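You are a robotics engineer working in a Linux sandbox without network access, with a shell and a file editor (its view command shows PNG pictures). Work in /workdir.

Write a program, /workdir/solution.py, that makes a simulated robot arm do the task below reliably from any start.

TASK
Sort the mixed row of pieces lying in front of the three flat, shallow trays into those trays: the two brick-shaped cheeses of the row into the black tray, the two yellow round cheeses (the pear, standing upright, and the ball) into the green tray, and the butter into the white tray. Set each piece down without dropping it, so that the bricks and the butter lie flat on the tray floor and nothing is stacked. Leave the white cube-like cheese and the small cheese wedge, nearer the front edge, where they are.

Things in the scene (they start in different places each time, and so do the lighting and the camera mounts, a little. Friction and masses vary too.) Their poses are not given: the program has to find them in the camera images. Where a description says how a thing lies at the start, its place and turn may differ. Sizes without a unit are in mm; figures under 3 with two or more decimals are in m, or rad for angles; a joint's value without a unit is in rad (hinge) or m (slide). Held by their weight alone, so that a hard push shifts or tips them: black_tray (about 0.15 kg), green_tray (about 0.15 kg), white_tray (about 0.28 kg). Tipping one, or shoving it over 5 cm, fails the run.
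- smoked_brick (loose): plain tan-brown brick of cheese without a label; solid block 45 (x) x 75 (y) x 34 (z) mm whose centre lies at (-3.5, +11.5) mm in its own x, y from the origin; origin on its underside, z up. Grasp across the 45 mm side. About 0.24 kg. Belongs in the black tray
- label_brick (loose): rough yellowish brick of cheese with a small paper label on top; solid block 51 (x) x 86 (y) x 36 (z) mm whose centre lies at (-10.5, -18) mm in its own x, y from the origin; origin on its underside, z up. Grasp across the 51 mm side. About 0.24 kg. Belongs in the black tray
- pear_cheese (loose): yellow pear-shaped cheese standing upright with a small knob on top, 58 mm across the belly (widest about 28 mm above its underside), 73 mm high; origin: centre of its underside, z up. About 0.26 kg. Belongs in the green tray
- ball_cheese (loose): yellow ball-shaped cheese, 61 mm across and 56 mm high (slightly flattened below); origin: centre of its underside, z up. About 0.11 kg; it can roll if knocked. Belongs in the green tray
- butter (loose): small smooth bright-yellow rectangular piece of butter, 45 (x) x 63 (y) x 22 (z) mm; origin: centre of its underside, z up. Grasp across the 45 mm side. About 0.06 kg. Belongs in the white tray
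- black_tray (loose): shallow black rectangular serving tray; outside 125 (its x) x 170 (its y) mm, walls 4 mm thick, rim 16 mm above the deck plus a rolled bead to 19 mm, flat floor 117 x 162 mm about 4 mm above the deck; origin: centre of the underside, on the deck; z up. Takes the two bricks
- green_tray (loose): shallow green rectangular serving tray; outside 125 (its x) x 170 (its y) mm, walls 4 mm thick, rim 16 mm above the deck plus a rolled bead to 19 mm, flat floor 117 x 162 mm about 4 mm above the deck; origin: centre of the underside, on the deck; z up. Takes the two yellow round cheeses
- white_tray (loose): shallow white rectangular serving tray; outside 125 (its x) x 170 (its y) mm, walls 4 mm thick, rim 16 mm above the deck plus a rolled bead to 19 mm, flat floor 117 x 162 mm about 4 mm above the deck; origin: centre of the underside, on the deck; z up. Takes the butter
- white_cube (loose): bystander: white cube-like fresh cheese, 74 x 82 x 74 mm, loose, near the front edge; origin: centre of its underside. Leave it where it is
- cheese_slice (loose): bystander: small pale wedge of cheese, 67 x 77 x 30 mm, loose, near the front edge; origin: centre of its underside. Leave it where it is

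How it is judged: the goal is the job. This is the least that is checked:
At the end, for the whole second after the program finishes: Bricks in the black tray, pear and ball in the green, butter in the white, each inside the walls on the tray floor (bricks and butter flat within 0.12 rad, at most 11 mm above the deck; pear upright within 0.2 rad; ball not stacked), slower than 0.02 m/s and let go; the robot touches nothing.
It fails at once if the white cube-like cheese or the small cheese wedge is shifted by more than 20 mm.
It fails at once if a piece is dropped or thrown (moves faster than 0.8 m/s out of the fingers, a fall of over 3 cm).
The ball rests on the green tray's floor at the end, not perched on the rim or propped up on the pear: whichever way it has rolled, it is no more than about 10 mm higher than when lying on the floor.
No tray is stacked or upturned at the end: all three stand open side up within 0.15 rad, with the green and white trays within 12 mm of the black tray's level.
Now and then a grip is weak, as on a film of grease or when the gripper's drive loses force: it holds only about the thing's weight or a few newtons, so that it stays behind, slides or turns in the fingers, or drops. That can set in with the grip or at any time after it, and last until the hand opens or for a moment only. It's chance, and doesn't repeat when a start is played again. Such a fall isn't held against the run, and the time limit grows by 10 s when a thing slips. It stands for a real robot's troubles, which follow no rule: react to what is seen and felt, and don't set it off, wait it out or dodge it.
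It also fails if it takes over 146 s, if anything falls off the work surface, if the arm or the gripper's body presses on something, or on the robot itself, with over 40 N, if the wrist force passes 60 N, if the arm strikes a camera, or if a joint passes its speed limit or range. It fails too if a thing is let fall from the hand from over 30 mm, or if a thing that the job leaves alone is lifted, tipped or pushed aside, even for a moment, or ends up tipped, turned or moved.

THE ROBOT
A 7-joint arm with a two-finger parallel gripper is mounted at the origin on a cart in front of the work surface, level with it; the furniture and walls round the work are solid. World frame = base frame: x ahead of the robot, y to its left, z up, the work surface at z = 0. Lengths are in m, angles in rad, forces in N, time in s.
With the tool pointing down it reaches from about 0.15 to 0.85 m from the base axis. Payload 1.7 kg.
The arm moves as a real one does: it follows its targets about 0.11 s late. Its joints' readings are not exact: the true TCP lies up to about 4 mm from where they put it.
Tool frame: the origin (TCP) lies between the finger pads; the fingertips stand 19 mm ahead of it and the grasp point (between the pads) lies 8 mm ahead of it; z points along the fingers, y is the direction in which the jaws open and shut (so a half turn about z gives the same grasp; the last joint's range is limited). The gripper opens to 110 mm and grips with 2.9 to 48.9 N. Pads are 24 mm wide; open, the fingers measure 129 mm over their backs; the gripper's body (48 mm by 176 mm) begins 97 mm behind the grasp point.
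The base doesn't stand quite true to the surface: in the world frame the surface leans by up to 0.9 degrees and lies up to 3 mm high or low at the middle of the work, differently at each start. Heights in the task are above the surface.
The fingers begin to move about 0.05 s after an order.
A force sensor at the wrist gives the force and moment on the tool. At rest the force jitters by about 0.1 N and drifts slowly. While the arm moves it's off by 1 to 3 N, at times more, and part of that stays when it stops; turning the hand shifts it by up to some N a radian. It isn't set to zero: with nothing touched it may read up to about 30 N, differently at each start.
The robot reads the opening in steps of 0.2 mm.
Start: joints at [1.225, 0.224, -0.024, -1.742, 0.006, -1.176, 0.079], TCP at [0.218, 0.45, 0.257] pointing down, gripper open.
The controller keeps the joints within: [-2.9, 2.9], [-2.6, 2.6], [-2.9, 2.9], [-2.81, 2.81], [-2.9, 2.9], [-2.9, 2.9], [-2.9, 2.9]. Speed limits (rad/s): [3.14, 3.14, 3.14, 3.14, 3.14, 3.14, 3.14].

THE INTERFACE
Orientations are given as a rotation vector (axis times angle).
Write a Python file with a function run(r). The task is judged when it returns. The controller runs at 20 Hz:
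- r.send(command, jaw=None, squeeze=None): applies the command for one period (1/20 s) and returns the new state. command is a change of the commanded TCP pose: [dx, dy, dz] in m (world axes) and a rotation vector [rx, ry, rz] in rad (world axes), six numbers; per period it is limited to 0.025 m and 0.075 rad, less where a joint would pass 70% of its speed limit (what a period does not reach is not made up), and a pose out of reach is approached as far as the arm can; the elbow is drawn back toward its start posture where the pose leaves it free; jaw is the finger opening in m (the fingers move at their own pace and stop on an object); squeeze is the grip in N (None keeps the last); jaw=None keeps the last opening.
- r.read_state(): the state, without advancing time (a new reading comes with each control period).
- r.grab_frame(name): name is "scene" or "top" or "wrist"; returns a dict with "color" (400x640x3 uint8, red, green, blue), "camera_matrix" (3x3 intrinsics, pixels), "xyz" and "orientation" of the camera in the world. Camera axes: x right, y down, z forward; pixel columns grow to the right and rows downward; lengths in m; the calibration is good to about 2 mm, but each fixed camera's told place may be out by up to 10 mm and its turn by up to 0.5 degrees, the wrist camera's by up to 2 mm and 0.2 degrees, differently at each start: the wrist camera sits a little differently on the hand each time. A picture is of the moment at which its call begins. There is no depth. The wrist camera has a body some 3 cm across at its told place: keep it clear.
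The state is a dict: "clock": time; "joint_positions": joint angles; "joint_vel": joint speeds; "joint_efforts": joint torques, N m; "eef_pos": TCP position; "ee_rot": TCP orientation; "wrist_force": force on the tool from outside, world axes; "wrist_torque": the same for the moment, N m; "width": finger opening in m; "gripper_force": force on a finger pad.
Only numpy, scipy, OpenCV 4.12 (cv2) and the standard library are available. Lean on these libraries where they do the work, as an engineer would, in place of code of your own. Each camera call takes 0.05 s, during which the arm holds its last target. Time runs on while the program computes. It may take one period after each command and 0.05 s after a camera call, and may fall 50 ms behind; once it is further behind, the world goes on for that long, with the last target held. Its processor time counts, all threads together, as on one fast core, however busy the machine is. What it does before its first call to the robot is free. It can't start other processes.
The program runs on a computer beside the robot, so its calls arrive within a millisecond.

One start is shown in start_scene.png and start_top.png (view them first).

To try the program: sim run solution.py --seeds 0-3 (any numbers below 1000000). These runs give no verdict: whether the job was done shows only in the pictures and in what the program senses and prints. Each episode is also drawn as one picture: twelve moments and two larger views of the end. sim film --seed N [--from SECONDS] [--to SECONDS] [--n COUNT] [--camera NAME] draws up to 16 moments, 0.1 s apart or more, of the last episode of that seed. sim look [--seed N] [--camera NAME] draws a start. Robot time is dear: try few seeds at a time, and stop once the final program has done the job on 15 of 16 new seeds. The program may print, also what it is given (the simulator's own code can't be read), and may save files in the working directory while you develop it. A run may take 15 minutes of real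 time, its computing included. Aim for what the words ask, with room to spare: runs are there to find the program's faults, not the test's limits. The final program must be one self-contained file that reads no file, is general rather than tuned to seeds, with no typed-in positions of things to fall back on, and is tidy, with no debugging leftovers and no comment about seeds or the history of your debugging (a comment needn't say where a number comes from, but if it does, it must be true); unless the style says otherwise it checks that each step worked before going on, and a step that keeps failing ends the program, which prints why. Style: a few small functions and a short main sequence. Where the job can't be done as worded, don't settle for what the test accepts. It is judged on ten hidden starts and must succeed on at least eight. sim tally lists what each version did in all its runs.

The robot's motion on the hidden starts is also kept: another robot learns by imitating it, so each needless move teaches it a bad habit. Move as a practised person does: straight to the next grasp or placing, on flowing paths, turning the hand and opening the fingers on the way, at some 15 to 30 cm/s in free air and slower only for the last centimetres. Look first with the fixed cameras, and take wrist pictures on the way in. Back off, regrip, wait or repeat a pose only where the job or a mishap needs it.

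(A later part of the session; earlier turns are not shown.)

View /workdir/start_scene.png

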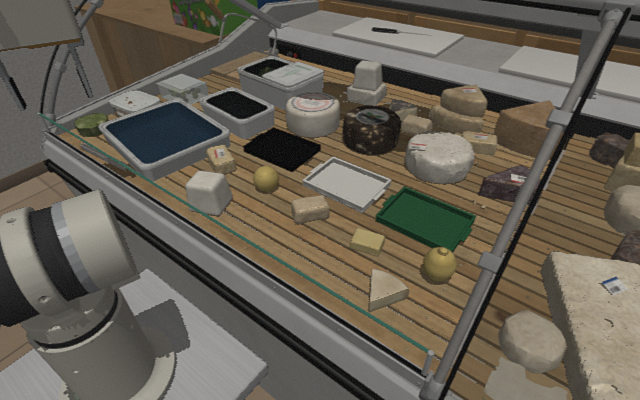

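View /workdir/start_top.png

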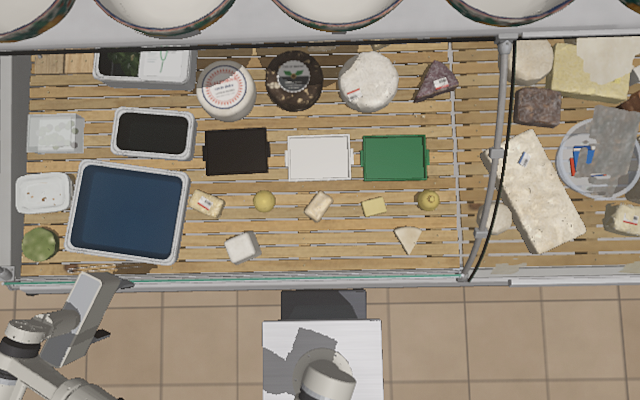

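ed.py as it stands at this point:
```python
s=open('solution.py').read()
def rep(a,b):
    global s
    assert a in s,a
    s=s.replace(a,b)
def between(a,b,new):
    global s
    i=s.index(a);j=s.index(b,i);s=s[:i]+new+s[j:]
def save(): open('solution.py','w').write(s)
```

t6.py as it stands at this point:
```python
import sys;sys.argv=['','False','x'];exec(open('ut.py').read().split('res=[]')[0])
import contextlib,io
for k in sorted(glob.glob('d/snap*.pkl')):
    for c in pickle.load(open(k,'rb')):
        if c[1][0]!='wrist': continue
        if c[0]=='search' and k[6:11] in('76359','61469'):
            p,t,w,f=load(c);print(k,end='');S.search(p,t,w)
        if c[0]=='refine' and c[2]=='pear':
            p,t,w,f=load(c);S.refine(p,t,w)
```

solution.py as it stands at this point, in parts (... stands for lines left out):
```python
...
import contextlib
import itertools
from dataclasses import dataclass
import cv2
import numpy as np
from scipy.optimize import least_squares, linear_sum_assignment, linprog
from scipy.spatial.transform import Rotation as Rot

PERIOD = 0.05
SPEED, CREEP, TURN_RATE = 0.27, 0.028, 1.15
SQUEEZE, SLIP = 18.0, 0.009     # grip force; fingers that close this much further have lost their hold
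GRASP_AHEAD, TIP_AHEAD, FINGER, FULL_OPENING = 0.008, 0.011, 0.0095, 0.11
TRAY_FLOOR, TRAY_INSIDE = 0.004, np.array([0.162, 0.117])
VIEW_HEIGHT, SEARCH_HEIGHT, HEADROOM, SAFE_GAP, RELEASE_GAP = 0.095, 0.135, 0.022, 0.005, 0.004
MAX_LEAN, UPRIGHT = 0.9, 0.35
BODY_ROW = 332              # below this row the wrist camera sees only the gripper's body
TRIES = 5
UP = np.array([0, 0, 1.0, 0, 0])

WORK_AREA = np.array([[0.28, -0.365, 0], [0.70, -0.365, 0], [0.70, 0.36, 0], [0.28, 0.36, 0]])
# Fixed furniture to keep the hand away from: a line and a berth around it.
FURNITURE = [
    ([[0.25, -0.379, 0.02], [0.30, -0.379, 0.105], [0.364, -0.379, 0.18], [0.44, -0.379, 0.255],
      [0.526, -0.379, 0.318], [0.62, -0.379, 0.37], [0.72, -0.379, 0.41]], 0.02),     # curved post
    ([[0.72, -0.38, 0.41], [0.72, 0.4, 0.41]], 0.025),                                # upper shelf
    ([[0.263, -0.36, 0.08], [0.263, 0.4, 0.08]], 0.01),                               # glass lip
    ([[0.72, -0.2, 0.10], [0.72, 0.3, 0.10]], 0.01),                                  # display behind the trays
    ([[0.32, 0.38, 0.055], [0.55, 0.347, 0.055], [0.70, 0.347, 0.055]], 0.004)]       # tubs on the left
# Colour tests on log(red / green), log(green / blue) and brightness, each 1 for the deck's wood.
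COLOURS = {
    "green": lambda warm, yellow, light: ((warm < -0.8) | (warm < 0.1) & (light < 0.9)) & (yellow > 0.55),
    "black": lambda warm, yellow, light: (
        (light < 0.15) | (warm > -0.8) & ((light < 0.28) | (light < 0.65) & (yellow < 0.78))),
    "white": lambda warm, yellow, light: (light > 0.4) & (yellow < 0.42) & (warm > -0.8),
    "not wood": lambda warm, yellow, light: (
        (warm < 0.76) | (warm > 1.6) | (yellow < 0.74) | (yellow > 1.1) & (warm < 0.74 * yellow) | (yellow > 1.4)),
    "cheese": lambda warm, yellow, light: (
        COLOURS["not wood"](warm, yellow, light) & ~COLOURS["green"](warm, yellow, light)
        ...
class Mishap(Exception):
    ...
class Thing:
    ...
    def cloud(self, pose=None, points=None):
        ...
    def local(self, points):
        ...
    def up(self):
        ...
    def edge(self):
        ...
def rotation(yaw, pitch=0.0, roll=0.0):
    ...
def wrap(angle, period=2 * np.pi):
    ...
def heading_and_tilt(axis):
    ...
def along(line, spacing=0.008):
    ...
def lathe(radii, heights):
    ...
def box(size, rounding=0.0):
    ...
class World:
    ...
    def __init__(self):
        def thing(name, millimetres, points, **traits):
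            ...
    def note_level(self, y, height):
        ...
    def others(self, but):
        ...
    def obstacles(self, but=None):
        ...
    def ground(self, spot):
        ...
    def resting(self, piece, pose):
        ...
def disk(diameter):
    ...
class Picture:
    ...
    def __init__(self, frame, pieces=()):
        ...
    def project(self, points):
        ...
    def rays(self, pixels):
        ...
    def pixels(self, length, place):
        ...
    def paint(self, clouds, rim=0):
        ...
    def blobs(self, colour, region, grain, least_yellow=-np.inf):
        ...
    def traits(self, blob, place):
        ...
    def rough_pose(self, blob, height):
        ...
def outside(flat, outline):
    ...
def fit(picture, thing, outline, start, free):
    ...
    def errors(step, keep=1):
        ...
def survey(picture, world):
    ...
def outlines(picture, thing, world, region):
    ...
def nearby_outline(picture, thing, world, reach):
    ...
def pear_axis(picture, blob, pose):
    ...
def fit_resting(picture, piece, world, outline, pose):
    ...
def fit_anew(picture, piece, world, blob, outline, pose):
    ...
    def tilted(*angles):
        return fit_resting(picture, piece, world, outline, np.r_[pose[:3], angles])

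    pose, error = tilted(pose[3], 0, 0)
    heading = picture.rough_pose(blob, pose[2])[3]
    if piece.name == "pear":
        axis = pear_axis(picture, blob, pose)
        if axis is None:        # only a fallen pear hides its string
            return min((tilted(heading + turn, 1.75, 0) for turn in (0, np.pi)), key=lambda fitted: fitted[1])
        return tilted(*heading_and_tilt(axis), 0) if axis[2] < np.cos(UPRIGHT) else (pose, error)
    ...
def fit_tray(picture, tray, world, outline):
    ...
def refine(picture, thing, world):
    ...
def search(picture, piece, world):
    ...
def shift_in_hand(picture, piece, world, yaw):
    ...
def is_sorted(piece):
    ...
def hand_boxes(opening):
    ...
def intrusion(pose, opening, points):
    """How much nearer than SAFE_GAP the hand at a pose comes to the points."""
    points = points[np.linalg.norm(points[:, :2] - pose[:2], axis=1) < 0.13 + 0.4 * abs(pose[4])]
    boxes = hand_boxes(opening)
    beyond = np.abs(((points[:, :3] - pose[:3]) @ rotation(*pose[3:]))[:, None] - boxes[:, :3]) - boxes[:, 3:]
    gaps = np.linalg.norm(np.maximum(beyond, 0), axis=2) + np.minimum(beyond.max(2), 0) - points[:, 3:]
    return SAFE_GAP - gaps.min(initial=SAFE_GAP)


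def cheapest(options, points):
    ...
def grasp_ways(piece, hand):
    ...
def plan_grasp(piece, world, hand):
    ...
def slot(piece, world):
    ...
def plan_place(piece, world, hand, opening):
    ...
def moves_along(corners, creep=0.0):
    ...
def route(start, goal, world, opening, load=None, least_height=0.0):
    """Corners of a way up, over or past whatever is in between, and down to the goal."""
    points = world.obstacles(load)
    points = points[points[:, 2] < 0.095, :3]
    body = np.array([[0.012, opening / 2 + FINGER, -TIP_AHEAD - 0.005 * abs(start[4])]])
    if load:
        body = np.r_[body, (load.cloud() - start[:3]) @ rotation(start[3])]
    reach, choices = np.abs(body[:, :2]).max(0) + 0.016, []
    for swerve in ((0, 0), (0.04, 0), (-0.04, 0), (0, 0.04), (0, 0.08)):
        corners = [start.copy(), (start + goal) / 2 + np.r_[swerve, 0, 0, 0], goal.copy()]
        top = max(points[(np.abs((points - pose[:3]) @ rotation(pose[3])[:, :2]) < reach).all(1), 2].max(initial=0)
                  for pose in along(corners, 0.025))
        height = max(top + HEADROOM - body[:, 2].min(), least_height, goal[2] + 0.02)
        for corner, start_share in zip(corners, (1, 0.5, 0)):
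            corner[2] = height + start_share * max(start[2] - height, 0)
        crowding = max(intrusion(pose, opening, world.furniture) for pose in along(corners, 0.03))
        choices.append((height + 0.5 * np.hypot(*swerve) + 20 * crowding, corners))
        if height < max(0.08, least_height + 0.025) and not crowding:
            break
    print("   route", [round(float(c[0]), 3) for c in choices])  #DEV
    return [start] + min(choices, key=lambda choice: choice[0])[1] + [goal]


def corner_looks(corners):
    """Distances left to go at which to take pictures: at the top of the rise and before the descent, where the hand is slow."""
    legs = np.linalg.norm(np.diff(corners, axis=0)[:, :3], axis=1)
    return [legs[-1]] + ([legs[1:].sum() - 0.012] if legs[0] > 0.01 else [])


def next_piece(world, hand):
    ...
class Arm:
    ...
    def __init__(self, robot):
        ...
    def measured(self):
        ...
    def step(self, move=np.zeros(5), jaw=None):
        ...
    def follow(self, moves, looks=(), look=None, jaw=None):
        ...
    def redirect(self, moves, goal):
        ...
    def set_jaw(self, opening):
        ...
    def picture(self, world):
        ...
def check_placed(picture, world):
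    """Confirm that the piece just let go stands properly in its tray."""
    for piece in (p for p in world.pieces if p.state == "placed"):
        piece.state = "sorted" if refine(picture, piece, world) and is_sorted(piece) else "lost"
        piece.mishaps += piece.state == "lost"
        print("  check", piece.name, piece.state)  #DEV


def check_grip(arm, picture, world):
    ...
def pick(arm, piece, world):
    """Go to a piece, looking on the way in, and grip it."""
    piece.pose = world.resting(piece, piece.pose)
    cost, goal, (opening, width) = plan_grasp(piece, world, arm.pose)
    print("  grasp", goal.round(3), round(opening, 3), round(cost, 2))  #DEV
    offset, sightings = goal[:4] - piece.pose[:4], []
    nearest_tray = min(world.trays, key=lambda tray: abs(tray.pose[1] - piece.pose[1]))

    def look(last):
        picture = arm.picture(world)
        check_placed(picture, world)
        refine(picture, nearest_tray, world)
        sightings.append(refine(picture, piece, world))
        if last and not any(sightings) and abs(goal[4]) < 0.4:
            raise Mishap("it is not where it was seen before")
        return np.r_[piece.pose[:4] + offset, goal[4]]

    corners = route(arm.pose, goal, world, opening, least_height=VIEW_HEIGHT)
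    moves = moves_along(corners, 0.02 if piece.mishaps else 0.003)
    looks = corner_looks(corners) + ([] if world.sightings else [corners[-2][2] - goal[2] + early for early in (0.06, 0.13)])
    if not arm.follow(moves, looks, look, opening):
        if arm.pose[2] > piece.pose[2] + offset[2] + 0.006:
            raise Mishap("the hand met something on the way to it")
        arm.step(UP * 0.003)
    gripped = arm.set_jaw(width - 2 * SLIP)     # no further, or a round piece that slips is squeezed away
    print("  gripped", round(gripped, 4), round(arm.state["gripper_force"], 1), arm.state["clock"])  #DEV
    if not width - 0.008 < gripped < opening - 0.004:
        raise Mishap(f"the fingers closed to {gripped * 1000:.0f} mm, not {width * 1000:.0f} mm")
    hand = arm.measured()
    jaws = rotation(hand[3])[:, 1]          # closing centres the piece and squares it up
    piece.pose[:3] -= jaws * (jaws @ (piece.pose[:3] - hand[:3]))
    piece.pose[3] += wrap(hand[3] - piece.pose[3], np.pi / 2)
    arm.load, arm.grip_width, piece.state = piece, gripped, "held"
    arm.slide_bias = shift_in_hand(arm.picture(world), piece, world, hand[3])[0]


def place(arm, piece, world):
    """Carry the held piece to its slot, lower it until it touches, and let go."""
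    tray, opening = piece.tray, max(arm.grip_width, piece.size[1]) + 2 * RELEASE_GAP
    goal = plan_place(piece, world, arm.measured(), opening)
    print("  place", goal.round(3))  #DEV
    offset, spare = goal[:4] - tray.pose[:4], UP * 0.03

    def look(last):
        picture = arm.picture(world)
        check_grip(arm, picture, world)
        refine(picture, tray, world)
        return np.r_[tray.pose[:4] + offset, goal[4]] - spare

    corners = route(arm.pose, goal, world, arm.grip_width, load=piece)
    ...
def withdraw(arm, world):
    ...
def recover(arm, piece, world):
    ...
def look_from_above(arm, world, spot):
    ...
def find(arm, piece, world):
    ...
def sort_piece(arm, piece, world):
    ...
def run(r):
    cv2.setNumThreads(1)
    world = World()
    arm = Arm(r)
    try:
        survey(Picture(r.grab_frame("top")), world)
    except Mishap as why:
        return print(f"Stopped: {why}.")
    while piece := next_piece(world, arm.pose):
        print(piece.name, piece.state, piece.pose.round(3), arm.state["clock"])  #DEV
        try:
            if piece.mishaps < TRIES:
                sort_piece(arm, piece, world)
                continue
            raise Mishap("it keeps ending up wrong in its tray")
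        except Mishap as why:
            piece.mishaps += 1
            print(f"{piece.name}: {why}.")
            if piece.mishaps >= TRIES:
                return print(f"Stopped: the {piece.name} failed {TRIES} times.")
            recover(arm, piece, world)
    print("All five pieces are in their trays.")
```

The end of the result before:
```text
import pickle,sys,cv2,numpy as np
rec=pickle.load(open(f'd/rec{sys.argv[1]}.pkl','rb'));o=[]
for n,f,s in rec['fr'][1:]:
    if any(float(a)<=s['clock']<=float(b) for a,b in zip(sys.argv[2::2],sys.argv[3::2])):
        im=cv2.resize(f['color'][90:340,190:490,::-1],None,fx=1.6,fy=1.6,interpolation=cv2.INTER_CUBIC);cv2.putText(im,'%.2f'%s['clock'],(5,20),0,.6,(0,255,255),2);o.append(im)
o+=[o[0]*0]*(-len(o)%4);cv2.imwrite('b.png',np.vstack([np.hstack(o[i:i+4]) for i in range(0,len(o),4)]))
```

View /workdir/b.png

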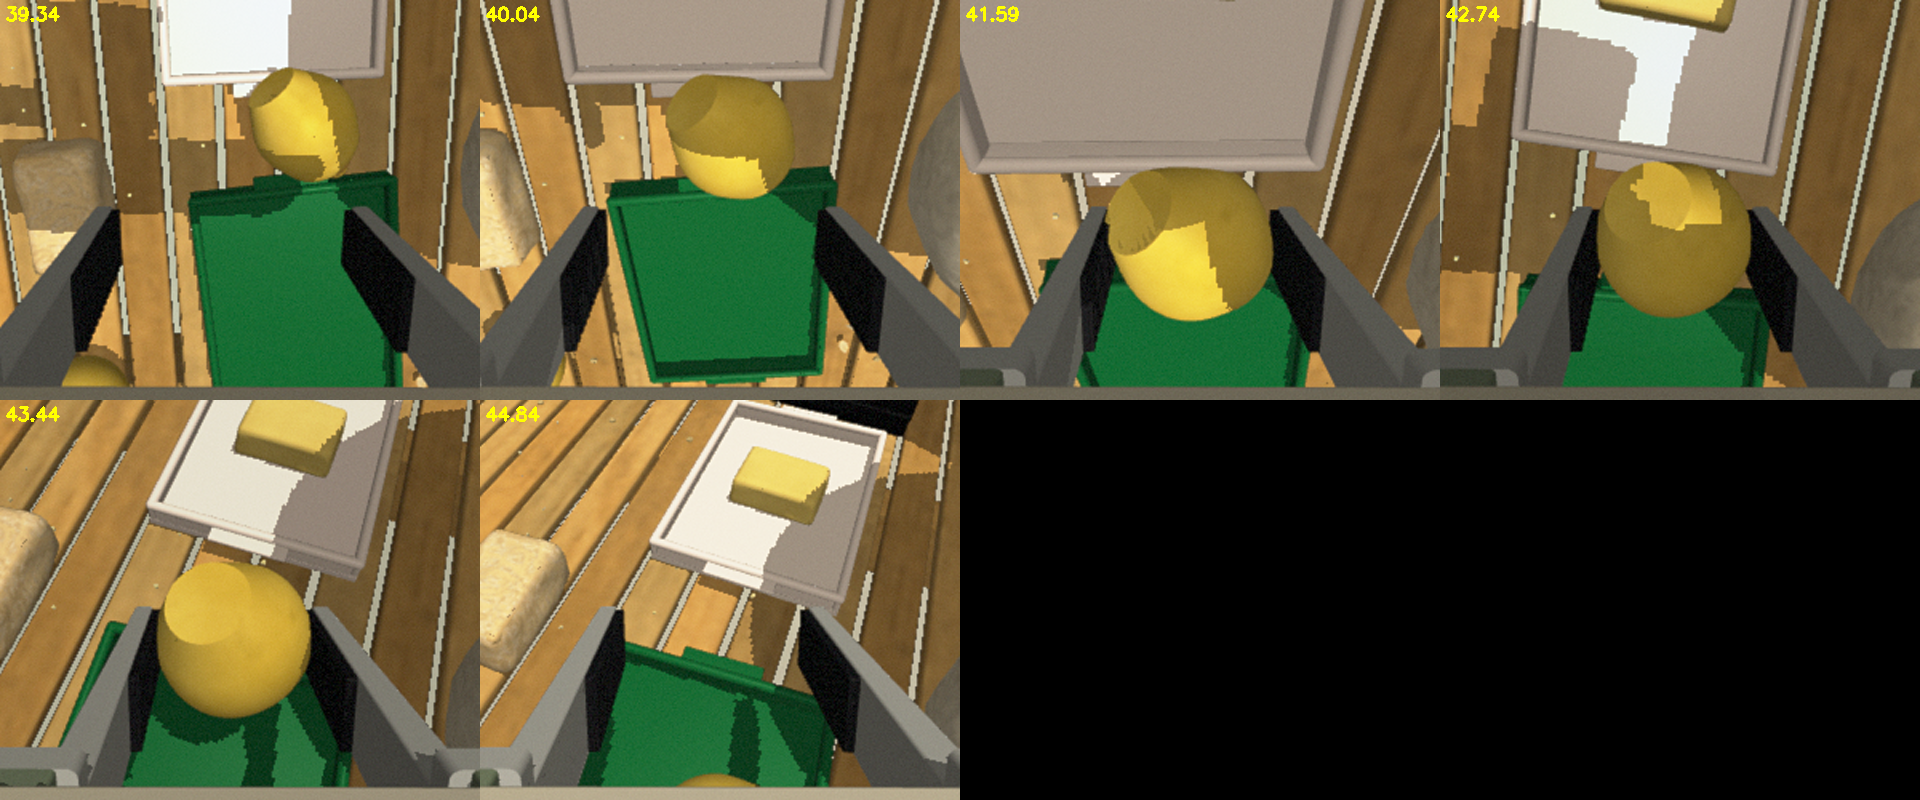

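```bash
cd /workdir && python3 - <<'E'
from ed import *
rep('''        if axis is None:        # only a fallen pear hides its string
            return min((tilted(heading + turn, 1.75, 0) for turn in (0, np.pi)), key=lambda fitted: fitted[1])
''','''        if axis is None:        # only a fallen pear that points away from the camera hides its string
            ray = picture.rays(blob).mean(0)
            ways = [way for way in itertools.product(heading + np.arange(8) * np.pi / 4, (1.75, 2.3)) if rotation(*way)[:, 2] @ ray > 0.1]
            return min((tilted(*way, 0) for way in ways), key=lambda fitted: fitted[1])
''')
rep('''    """How much nearer than SAFE_GAP the hand at a pose comes to the points."""
''','''    """How much nearer than SAFE_GAP the hand at a pose comes to the points, or the wrist to passing under the post."""
''')
rep('''    return SAFE_GAP - gaps.min(initial=SAFE_GAP)''','''    wrist = pose[:3] + rotation(*pose[3:]) @ boxes[-1, :3]
    return SAFE_GAP - gaps.min(initial=min(SAFE_GAP, wrist[1] - POST_Y - 0.035))''')
rep('''# Fixed furniture to keep the hand away from: a line and a berth around it.
FURNITURE = [
    ([[0.25, -0.379, 0.02], [0.30, -0.379, 0.105], [0.364, -0.379, 0.18], [0.44, -0.379, 0.255],
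      [0.526, -0.379, 0.318], [0.62, -0.379, 0.37], [0.72, -0.379, 0.41]], 0.02),     # curved post
''','''# Fixed furniture to keep the hand away from: a line and a berth around it.
POST_Y = -0.379
FURNITURE = [
    ([[0.25, POST_Y, 0.02], [0.30, POST_Y, 0.105], [0.364, POST_Y, 0.18], [0.44, POST_Y, 0.255],
      [0.526, POST_Y, 0.318], [0.62, POST_Y, 0.37], [0.72, POST_Y, 0.41]], 0.02),     # curved post
''')
rep('''    for swerve in ((0, 0), (0.04, 0), (-0.04, 0), (0, 0.04), (0, 0.08)):
        corners = [start.copy(), (start + goal) / 2 + np.r_[swerve, 0, 0, 0], goal.copy()]
''','''    halfway = (start + goal) / 2
    swerves = [halfway + np.r_[aside, 0, 0, 0] for aside in ((0, 0), (0.04, 0), (-0.04, 0), (0, 0.04), (0, 0.08))]
    for middle in swerves + [np.r_[end[:4], 0] for end in (start, goal) if abs(end[4]) > 0.4]:
        corners, detour = [start.copy(), middle.copy(), goal.copy()], np.linalg.norm((middle - halfway)[:2])
''')
rep("height + 0.5 * np.hypot(*swerve) + 20","height + 0.5 * detour + 20")
save()
E
cat > t7.py <<'E'
import pickle,numpy as np,time,solution as S
rec=pickle.load(open('d/rec61469.pkl','rb'))
w=S.World();S.survey(S.Picture(rec['fr'][0][1]),w);w.level=np.array([0,.005])
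for n,f,s in rec['fr'][1:]:
    if 39<s['clock']<41:
        p=w.pieces[3];p.mishaps=1;p.pose=np.array([.57,-.137,.03,0,0,0]);p.state='lost'
        t=time.time();S.search(S.Picture(f,w.pieces),p,w);print(time.time()-t)
E
python3 t7.py; python3 t6.py | grep -a search
```

```text
   search pear 201 [ 613.9 -103.7   34.6] [5.47 1.75 0.  ] 0.99 0.14
0.1942274570465088
   search pear 227 [ 612.9 -101.6   34.6] [5.69 1.75 0.  ] 1.81 0.13
0.2015857696533203
d/snap61469.pkl   search label brick 150 [511.1 313.9  26.5] [0.34 0.   1.57] 1.93 0.16
d/snap61469.pkld/snap61469.pkl   search label brick 213 [514.7 309.5  26.5] [0.6  0.   1.57] 0.84 0.22
d/snap61469.pkl   search label brick 273 [514.4 310.6  26.5] [0.6  0.   1.57] 1.03 0.13
d/snap61469.pkl   search label brick 256 [513.6 310.1  26.5] [0.6  0.   1.57] 1.07 0.13
d/snap76359.pkl   search butter 195 [574.2 262.   15.5] [1.48 0.   0.  ] 0.49 0.12
d/snap76359.pkl   search smoked brick 249 [577.   59.9  29.4] [0.04 0.22 0.03] 1.12 0.12
d/snap76359.pkld/snap76359.pkl   search ball 183 [360.9 -67.2  28.7] [3.14 0.   0.  ] 0.32 0.1
d/snap76359.pkl   search pear 186 [ 585.3 -229.8   37.8] [2.03 2.3  0.  ] 1.67 0.08
d/snap76359.pkl   search label brick 231 [ 587.  -154.7   24. ] [3.05 0.   0.  ] 2.0 0.9
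d/snap76359.pkl   search label brick 335 [ 586.6 -154.6   24. ] [2.92 0.   0.  ] 3.76 1.09
d/snap76359.pkl   search label brick 264 [ 559.2 -108.5   39.3] [ 2.27 -0.02 -0.02] 3.75 0.22
```

```bash
cd /workdir && cat > t8.py <<'E'
import sys;sys.argv=['','False','x'];exec(open('ut.py').read().split('res=[]')[0])
for c in pickle.load(open('d/snap76359.pkl','rb')):
    if c[1][0]=='wrist' and c[0]=='search' and c[2]=='pear':
        p,t,w,f=load(c);S.search(p,t,w)
        im=f['color'][:,:,::-1].copy()
        h=cv2.convexHull(p.project(t.cloud()).astype(np.int32));cv2.polylines(im,[h],True,(0,0,255),1)
        a=p.project(t.cloud(points=np.array([[0,0,0],[0,0,.044]]))).astype(int);cv2.line(im,tuple(a[0]),tuple(a[1]),(255,0,0),1)
        cv2.imwrite('b.png',cv2.resize(im,None,fx=2,fy=2))
E
python3 t8.py
```

View /workdir/b.png

```text
   search pear 186 [ 585.3 -229.8   37.8] [2.03 2.3  0.  ] 1.67 0.08
```

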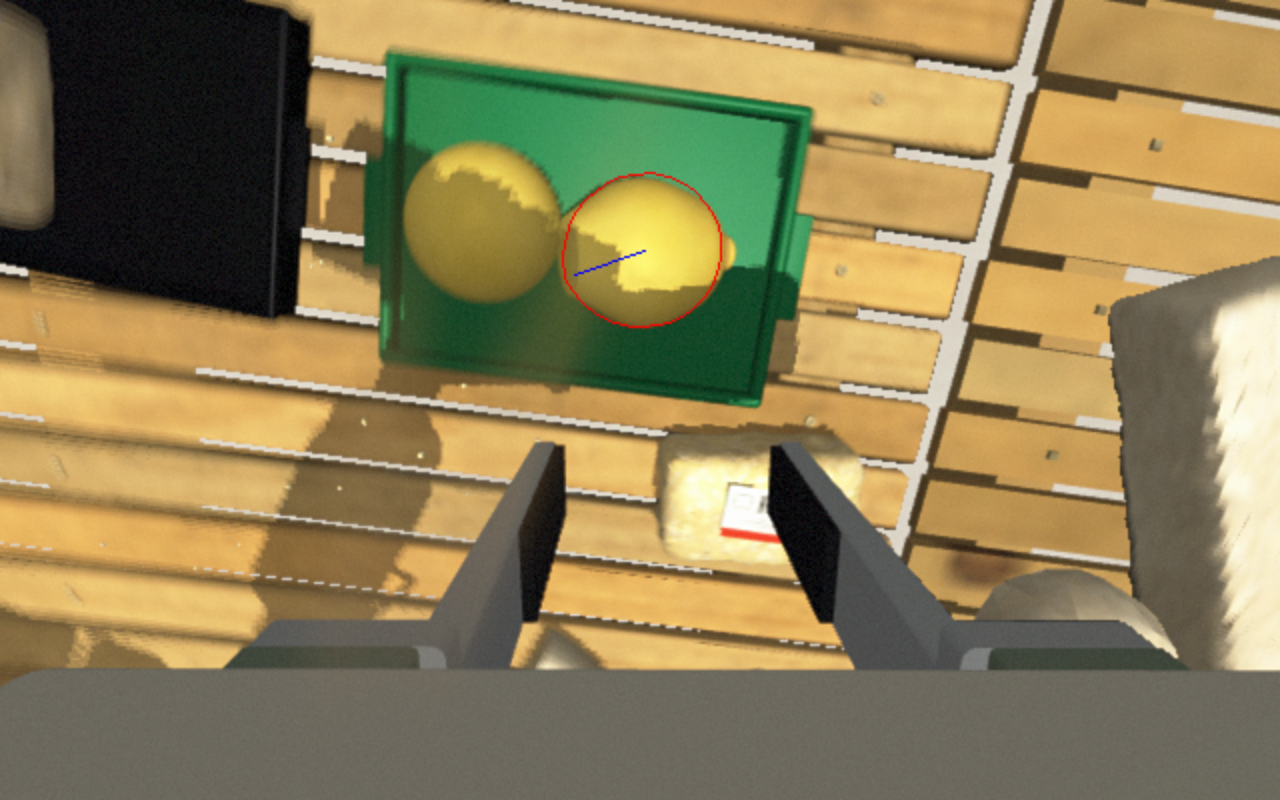

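```bash
cd /workdir && cp solution.py keep.py; for t in 1.8 1.9 2.0 2.1; do sed "s/(1.75, 2.3))/($t,))/" keep.py > solution.py; echo $t; python3 t7.py | grep search; python3 t8.py; done; cp keep.py solution.py
```

```text
1.8
   search pear 201 [ 614.  -103.7   34.8] [5.47 1.8  0.  ] 0.9 0.14
   search pear 227 [ 612.9 -101.6   34.8] [5.69 1.8  0.  ] 1.78 0.13
   search pear 186 [ 586.8 -231.9   33.8] [2.03 1.8  0.  ] 1.78 0.08
1.9
   search pear 201 [ 614.1 -103.9   34.9] [5.47 1.9  0.  ] 0.79 0.14
   search pear 227 [ 612.7 -101.8   34.9] [5.69 1.9  0.  ] 1.68 0.13
   search pear 186 [ 586.6 -231.4   33.9] [2.03 1.9  0.  ] 1.77 0.08
2.0
   search pear 201 [ 614.3 -104.    35.7] [5.47 2.   0.  ] 0.91 0.14
   search pear 227 [ 612.9 -101.6   35.7] [5.69 2.   0.  ] 1.62 0.13
   search pear 186 [ 586.5 -231.3   34.7] [2.03 2.   0.  ] 1.7 0.08
2.1
   search pear 201 [ 617.8 -107.4   36.1] [2.33 2.1  0.  ] 1.18 0.14
   search pear 227 [ 613.5 -101.8   36.1] [5.69 2.1  0.  ] 1.69 0.13
   search pear 186 [ 586.1 -231.    35.1] [2.03 2.1  0.  ] 1.56 0.08
```

```bash
cd /workdir && python3 - <<'E'
from ed import *
rep('''            ways = [way for way in itertools.product(heading + np.arange(8) * np.pi / 4, (1.75, 2.3)) if rotation(*way)[:, 2] @ ray > 0.1]
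            return min((tilted(*way, 0) for way in ways), key=lambda fitted: fitted[1])
''','''            ways = [yaw for yaw in heading + np.arange(8) * np.pi / 4 if rotation(yaw, FALLEN)[:, 2] @ ray > 0.1]
            return min((tilted(yaw, FALLEN, 0) for yaw in ways), key=lambda fitted: fitted[1])
''')
rep("MAX_LEAN, UPRIGHT = 0.9, 0.35\n","MAX_LEAN = 0.9\nUPRIGHT, FALLEN = 0.35, 1.9     # tilt up to which the pear rights itself, and at which it lies when fallen\n")
save()
E
. ./fn.sh; mkhook "{'pear':0.1,'label brick':0.09,'butter':0.08}"; sim run devh.py --seeds 17 2>&1 | grep -av "inhand\|tray lying" | cut -c1-150 | tail -60
```

```text
      gripped 0.064 17.7 32.9
      place [ 0.597 -0.002  0.026  1.448  0.455]
       route [0.071]
      touched True [ 0.3 -0.7  1.4] 34.65
    pear lying [0.451 0.    0.028 1.576 0.    0.   ] 34.85
      grasp [0.451 0.    0.03  1.436 0.   ] 0.08 0.19
       route [0.111]
       refine butter placed 258 [ 5.96e+02 -2.00e-01  1.92e+01] [3.04 0.   0.  ] 1.33
      check butter sorted
       refine pear lying 253 [448.2   5.1  31.4] [1.58 0.   0.  ] 1.26
       refine pear lying 167 [446.4   3.7  31.5] [1.58 0.   0.  ] 0.47
      gripped 0.0564 18.0 37.3
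         pear axis 0.3 [0. 0. 1.]
      place [ 0.616 -0.183  0.032  1.438  0.   ]
       route [0.083, 0.103, 0.103, 0.103, 0.118]
         pear axis 0.31 [0.01 0.   1.  ]
    HOOK drop [ 5.170e-01 -7.500e-02  8.600e-02  1.436e+00  1.000e-03 -0.000e+00]
    pear: it slipped out of the fingers.
    pear lost [ 5.710e-01 -1.350e-01  8.500e-02  1.437e+00  1.000e-03 -0.000e+00] 38.95
       route [0.155, 0.175, 0.175, 0.175, 0.195]
         pear axis 0.28 [ 0.   -0.01  1.  ]
       search pear 181 [ 546.2 -119.4   30.8] [0.99 0.   0.  ] 0.41 0.05
      grasp [ 0.546 -0.119  0.029  1.637  0.   ] 0.07 1.67
       route [0.108]
       refine pear lying 194 [ 545.9 -119.3   30.8] [0.99 0.   0.  ] 0.46
      gripped 0.0568 18.0 42.0583
         pear axis 0.28 [-0.  0.  1.]
      place [ 0.616 -0.183  0.032  1.639 -0.   ]
       route [0.084, 0.104, 0.104, 0.104, 0.124]
         pear axis 0.31 [-0. -0.  1.]
         pear axis 0.29 [-0.01 -0.    1.  ]
      touched True [1.2 0.5 0.2] 43.9083
    ball lying [ 0.474 -0.282  0.029  3.141  0.     0.   ] 44.1083
      grasp [ 0.474 -0.282  0.028  1.639  0.   ] 0.083 0.23
       route [0.111]
         pear axis 0.29 [-0.   -0.01  1.  ]
       refine pear placed 221 [ 618.2 -183.6   34.5] [1.64 0.   0.  ] 0.55
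      check pear sorted
       refine ball lying 146 [ 472.1 -286.    30.2] [3.14 0.   0.  ] 0.57
      gripped 0.0591 18.0 46.6083
      place [ 0.626 -0.275  0.032  1.641  0.   ]
       route [0.069]
      touched True [ 1.   0.5 -0.2] 48.5083
    smoked brick lying [ 0.475 -0.151  0.018  1.683  0.     0.   ] 48.7083
      grasp [ 0.475 -0.151  0.023  1.683  0.   ] 0.068 0.26
       route [0.104]
       refine ball placed 227 [ 627.2 -276.1   35. ] [-3.07  0.    0.  ] 1.12
      check ball sorted
       refine smoked brick lying 244 [ 478.4 -152.7   21.2] [1.59 0.   0.  ] 0.79
       refine smoked brick lying 250 [ 476.2 -150.6   20.9] [1.61 0.   0.  ] 0.75
      gripped 0.0456 18.0 51.3083
      place [ 0.623  0.168  0.029 -0.095 -0.   ]
       route [0.089, 0.109, 0.109, 0.109, 0.129]
      touched True [0.8 0.3 3. ] 54.2083
       refine smoked brick placed 280 [623.9 167.3  26.9] [-0.09  0.    0.  ] 0.87
      check smoked brick sorted
    All five pieces are in their trays.
    rec 61469
seed 17 drawn, picture: /workdir/pics/film_36_17.png
1 run
```

```bash
cd /workdir && python3 - <<'E'
from ed import *
rep('''            return min((tilted(yaw, FALLEN, 0) for yaw in ways), key=lambda fitted: fitted[1])
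''','''            fallen = min((tilted(yaw, FALLEN, 0) for yaw in ways), key=lambda fitted: fitted[1])
            print("     upright", round(error, 2), "fallen", round(fallen[1], 2))  #DEV
            return fallen if fallen[1] < error + 0.4 else (pose, error)
''')
rep("# only a fallen pear that points away from the camera hides its string","# a fallen pear that points away from the camera hides its string")
save()
E
python3 t7.py | grep upr; python3 t8.py | grep upr; echo; sed 's/^for k in/S.pear_axis=lambda *a:None\nfor k in/' t6.py > t9.py; python3 t9.py | grep -a upright
cat >> t7.py <<'E'
p.pose=np.array([.615,-.105,.035,1.54,1.75,0]);h=np.array([.616,-.108,.035,1.545,.45])
w.pieces[0].pose[:2]=.62,.17
g=S.plan_place(p,w,h,.066);print(g, g[:3]+S.rotation(*g[3:])[:,2]*.34)
print(np.round(S.route(h,g,w,.058,load=p),2));print(np.round(S.route(g,np.array([.473,-.285,.03,g[3],0]),w,.083,least_height=.095),2))
E
python3 t7.py | tail -14
```

```text
     upright 1.85 fallen 1.77

     upright 0.43 fallen 1.16
     upright 0.47 fallen 1.12
     upright 0.49 fallen 1.35
     upright 0.93 fallen 1.74
d/snap76359.pkl     upright 1.85 fallen 1.77
     upright 0.61 fallen 1.28
     upright 0.61 fallen 1.16
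0.055701255798339844
[ 0.60106333 -0.18192923  0.03156134 -1.255      -0.9       ] [0.51834792 0.07123167 0.24290873]
   route [0.3, 0.705, 0.259, 0.091]
[[ 0.62 -0.11  0.04  1.54  0.45]
 [ 0.62 -0.11  0.07  1.54  0.45]
 [ 0.61 -0.1   0.07  0.15 -0.22]
 [ 0.6  -0.18  0.07 -1.25 -0.9 ]
 [ 0.6  -0.18  0.03 -1.25 -0.9 ]]
   route [0.324, 0.344, 0.344, 0.344, 0.364, 0.365]
[[ 0.6  -0.18  0.03 -1.25 -0.9 ]
 [ 0.6  -0.18  0.1  -1.25 -0.9 ]
 [ 0.54 -0.23  0.1  -1.25 -0.45]
 [ 0.47 -0.28  0.1  -1.25  0.  ]
 [ 0.47 -0.28  0.03 -1.25  0.  ]]
```

```bash
cd /workdir && python3 t7.py | head -8; ls -la d/rec61469.pkl
```

```text
     pear axis 0.24 [ 0.01 -0.01  1.  ]
   search pear 181 [ 546.5 -119.    33. ] [0.96 0.   0.  ] 0.44 0.04
0.037149906158447266
     pear axis 0.28 [-0.   -0.01  1.  ]
   search pear 194 [ 546.  -118.7   33. ] [2.37 0.   0.  ] 0.49 0.03
0.035352230072021484
[ 0.60106333 -0.18192923  0.03156134 -1.255      -0.9       ] [0.51834792 0.07123167 0.24290873]
   route [0.3, 0.705, 0.259, 0.091]
-rw-r--r-- 1 agent agent 37518839 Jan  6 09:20 d/rec61469.pkl
```

```bash
cd /workdir && python3 - <<'E'
from ed import *
rep('''    cost, goal, (opening, width) = plan_grasp(piece, world, arm.pose)
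    print("  grasp", goal.round(3), round(opening, 3), round(cost, 2))  #DEV''','''    _, goal, (opening, width) = plan_grasp(piece, world, arm.pose)
    print("  grasp", goal.round(3), round(opening, 3))  #DEV''')
rep('''        try:
            if piece.mishaps < TRIES:
                sort_piece(arm, piece, world)
                continue
            raise Mishap("it keeps ending up wrong in its tray")
        except Mishap as why:
            piece.mishaps += 1
            print(f"{piece.name}: {why}.")
            if piece.mishaps >= TRIES:
                return print(f"Stopped: the {piece.name} failed {TRIES} times.")
            recover(arm, piece, world)
''','''        if piece.mishaps >= TRIES:
            return print(f"Stopped: the {piece.name} failed {TRIES} times, for the reasons above.")
        try:
            sort_piece(arm, piece, world)
        except Mishap as why:
            piece.mishaps += 1
            print(f"{piece.name}: {why}.")
            recover(arm, piece, world)
''')
rep('''        piece.state = "sorted" if refine(picture, piece, world) and is_sorted(piece) else "lost"
        piece.mishaps += piece.state == "lost"
''','''        if refine(picture, piece, world) and is_sorted(piece):
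            piece.state = "sorted"
        else:
            piece.state, piece.mishaps = "lost", piece.mishaps + 1
            print(f"{piece.name}: it is not seen standing properly in its tray.")
''')
rep('''    """Distances left to go at which to take pictures: at the top of the rise and before the descent, where the hand is slow."""''','''    """Distances left to go at which to take pictures: at the two top corners, where the hand is slow."""''')
rep('''look()
        is called''','''look(last)
        is called''')
save()
E
cp solution.py src.py; grep -v '#DEV' src.py > solution.py; python3 -m pyflakes solution.py 2>&1 | head; awk 'length>130{print FILENAME": "FNR": "length}' solution.py; wc -l solution.py; grep -n -i "seed\|debug" solution.py; sim run solution.py --seeds 200-203
```

```text
solution.py: 130: 136
solution.py: 149: 137
solution.py: 479: 136
814 solution.py
seed 200: ran (31.47 s, 0.07 s of it while the program computed)
  peaks (forces smoothed over 0.04 s; joint_speed as a share of its limit): {'wrist_N': 20.92, 'joint_speed': 0.43}
  printed:
    All five pieces are in their trays.
seed 201: ran (38.06 s, 0.06 s of it while the program computed)
  peaks (forces smoothed over 0.04 s; joint_speed as a share of its limit): {'wrist_N': 16.82, 'joint_speed': 0.39}
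  printed:
    ball: it slipped out of the fingers.
    pear: it slipped out of the fingers.
    All five pieces are in their trays.
seed 202: ran (31.64 s, 0.09 s of it while the program computed)
  peaks (forces smoothed over 0.04 s; joint_speed as a share of its limit): {'wrist_N': 20.01, 'joint_speed': 0.44}
  printed:
    All five pieces are in their trays.
seed 203: ran (34.17 s, 0.12 s of it while the program computed)
  peaks (forces smoothed over 0.04 s; joint_speed as a share of its limit): {'wrist_N': 15.65, 'joint_speed': 0.41}
  printed:
    All five pieces are in their trays.
seed 200 drawn, picture: /workdir/pics/film_40_200.png
seed 201 drawn, picture: /workdir/pics/film_40_201.png
seed 202 drawn, picture: /workdir/pics/film_40_202.png
seed 203 drawn, picture: /workdir/pics/film_40_203.png
4 run
```

View /workdir/pics/film_40_201.png

```bash
cd /workdir && cat > ends.py <<'E'
import sys,glob,cv2,numpy as np
o=[]
for s in sys.argv[1:]:
    im=cv2.imread(sorted(glob.glob(f'pics/film_*_{s}.png'))[-1]);a=im[675:,:600];b=cv2.resize(im[745:1015,700:1060],(600,450),interpolation=cv2.INTER_CUBIC)
    r=np.hstack([a[:380],b[:380]]);cv2.putText(r,s,(5,370),0,1,(0,255,255),2);o.append(r)
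cv2.imwrite('a.png',np.vstack(o))
E
python3 ends.py 200 202 203
```

View /workdir/a.png

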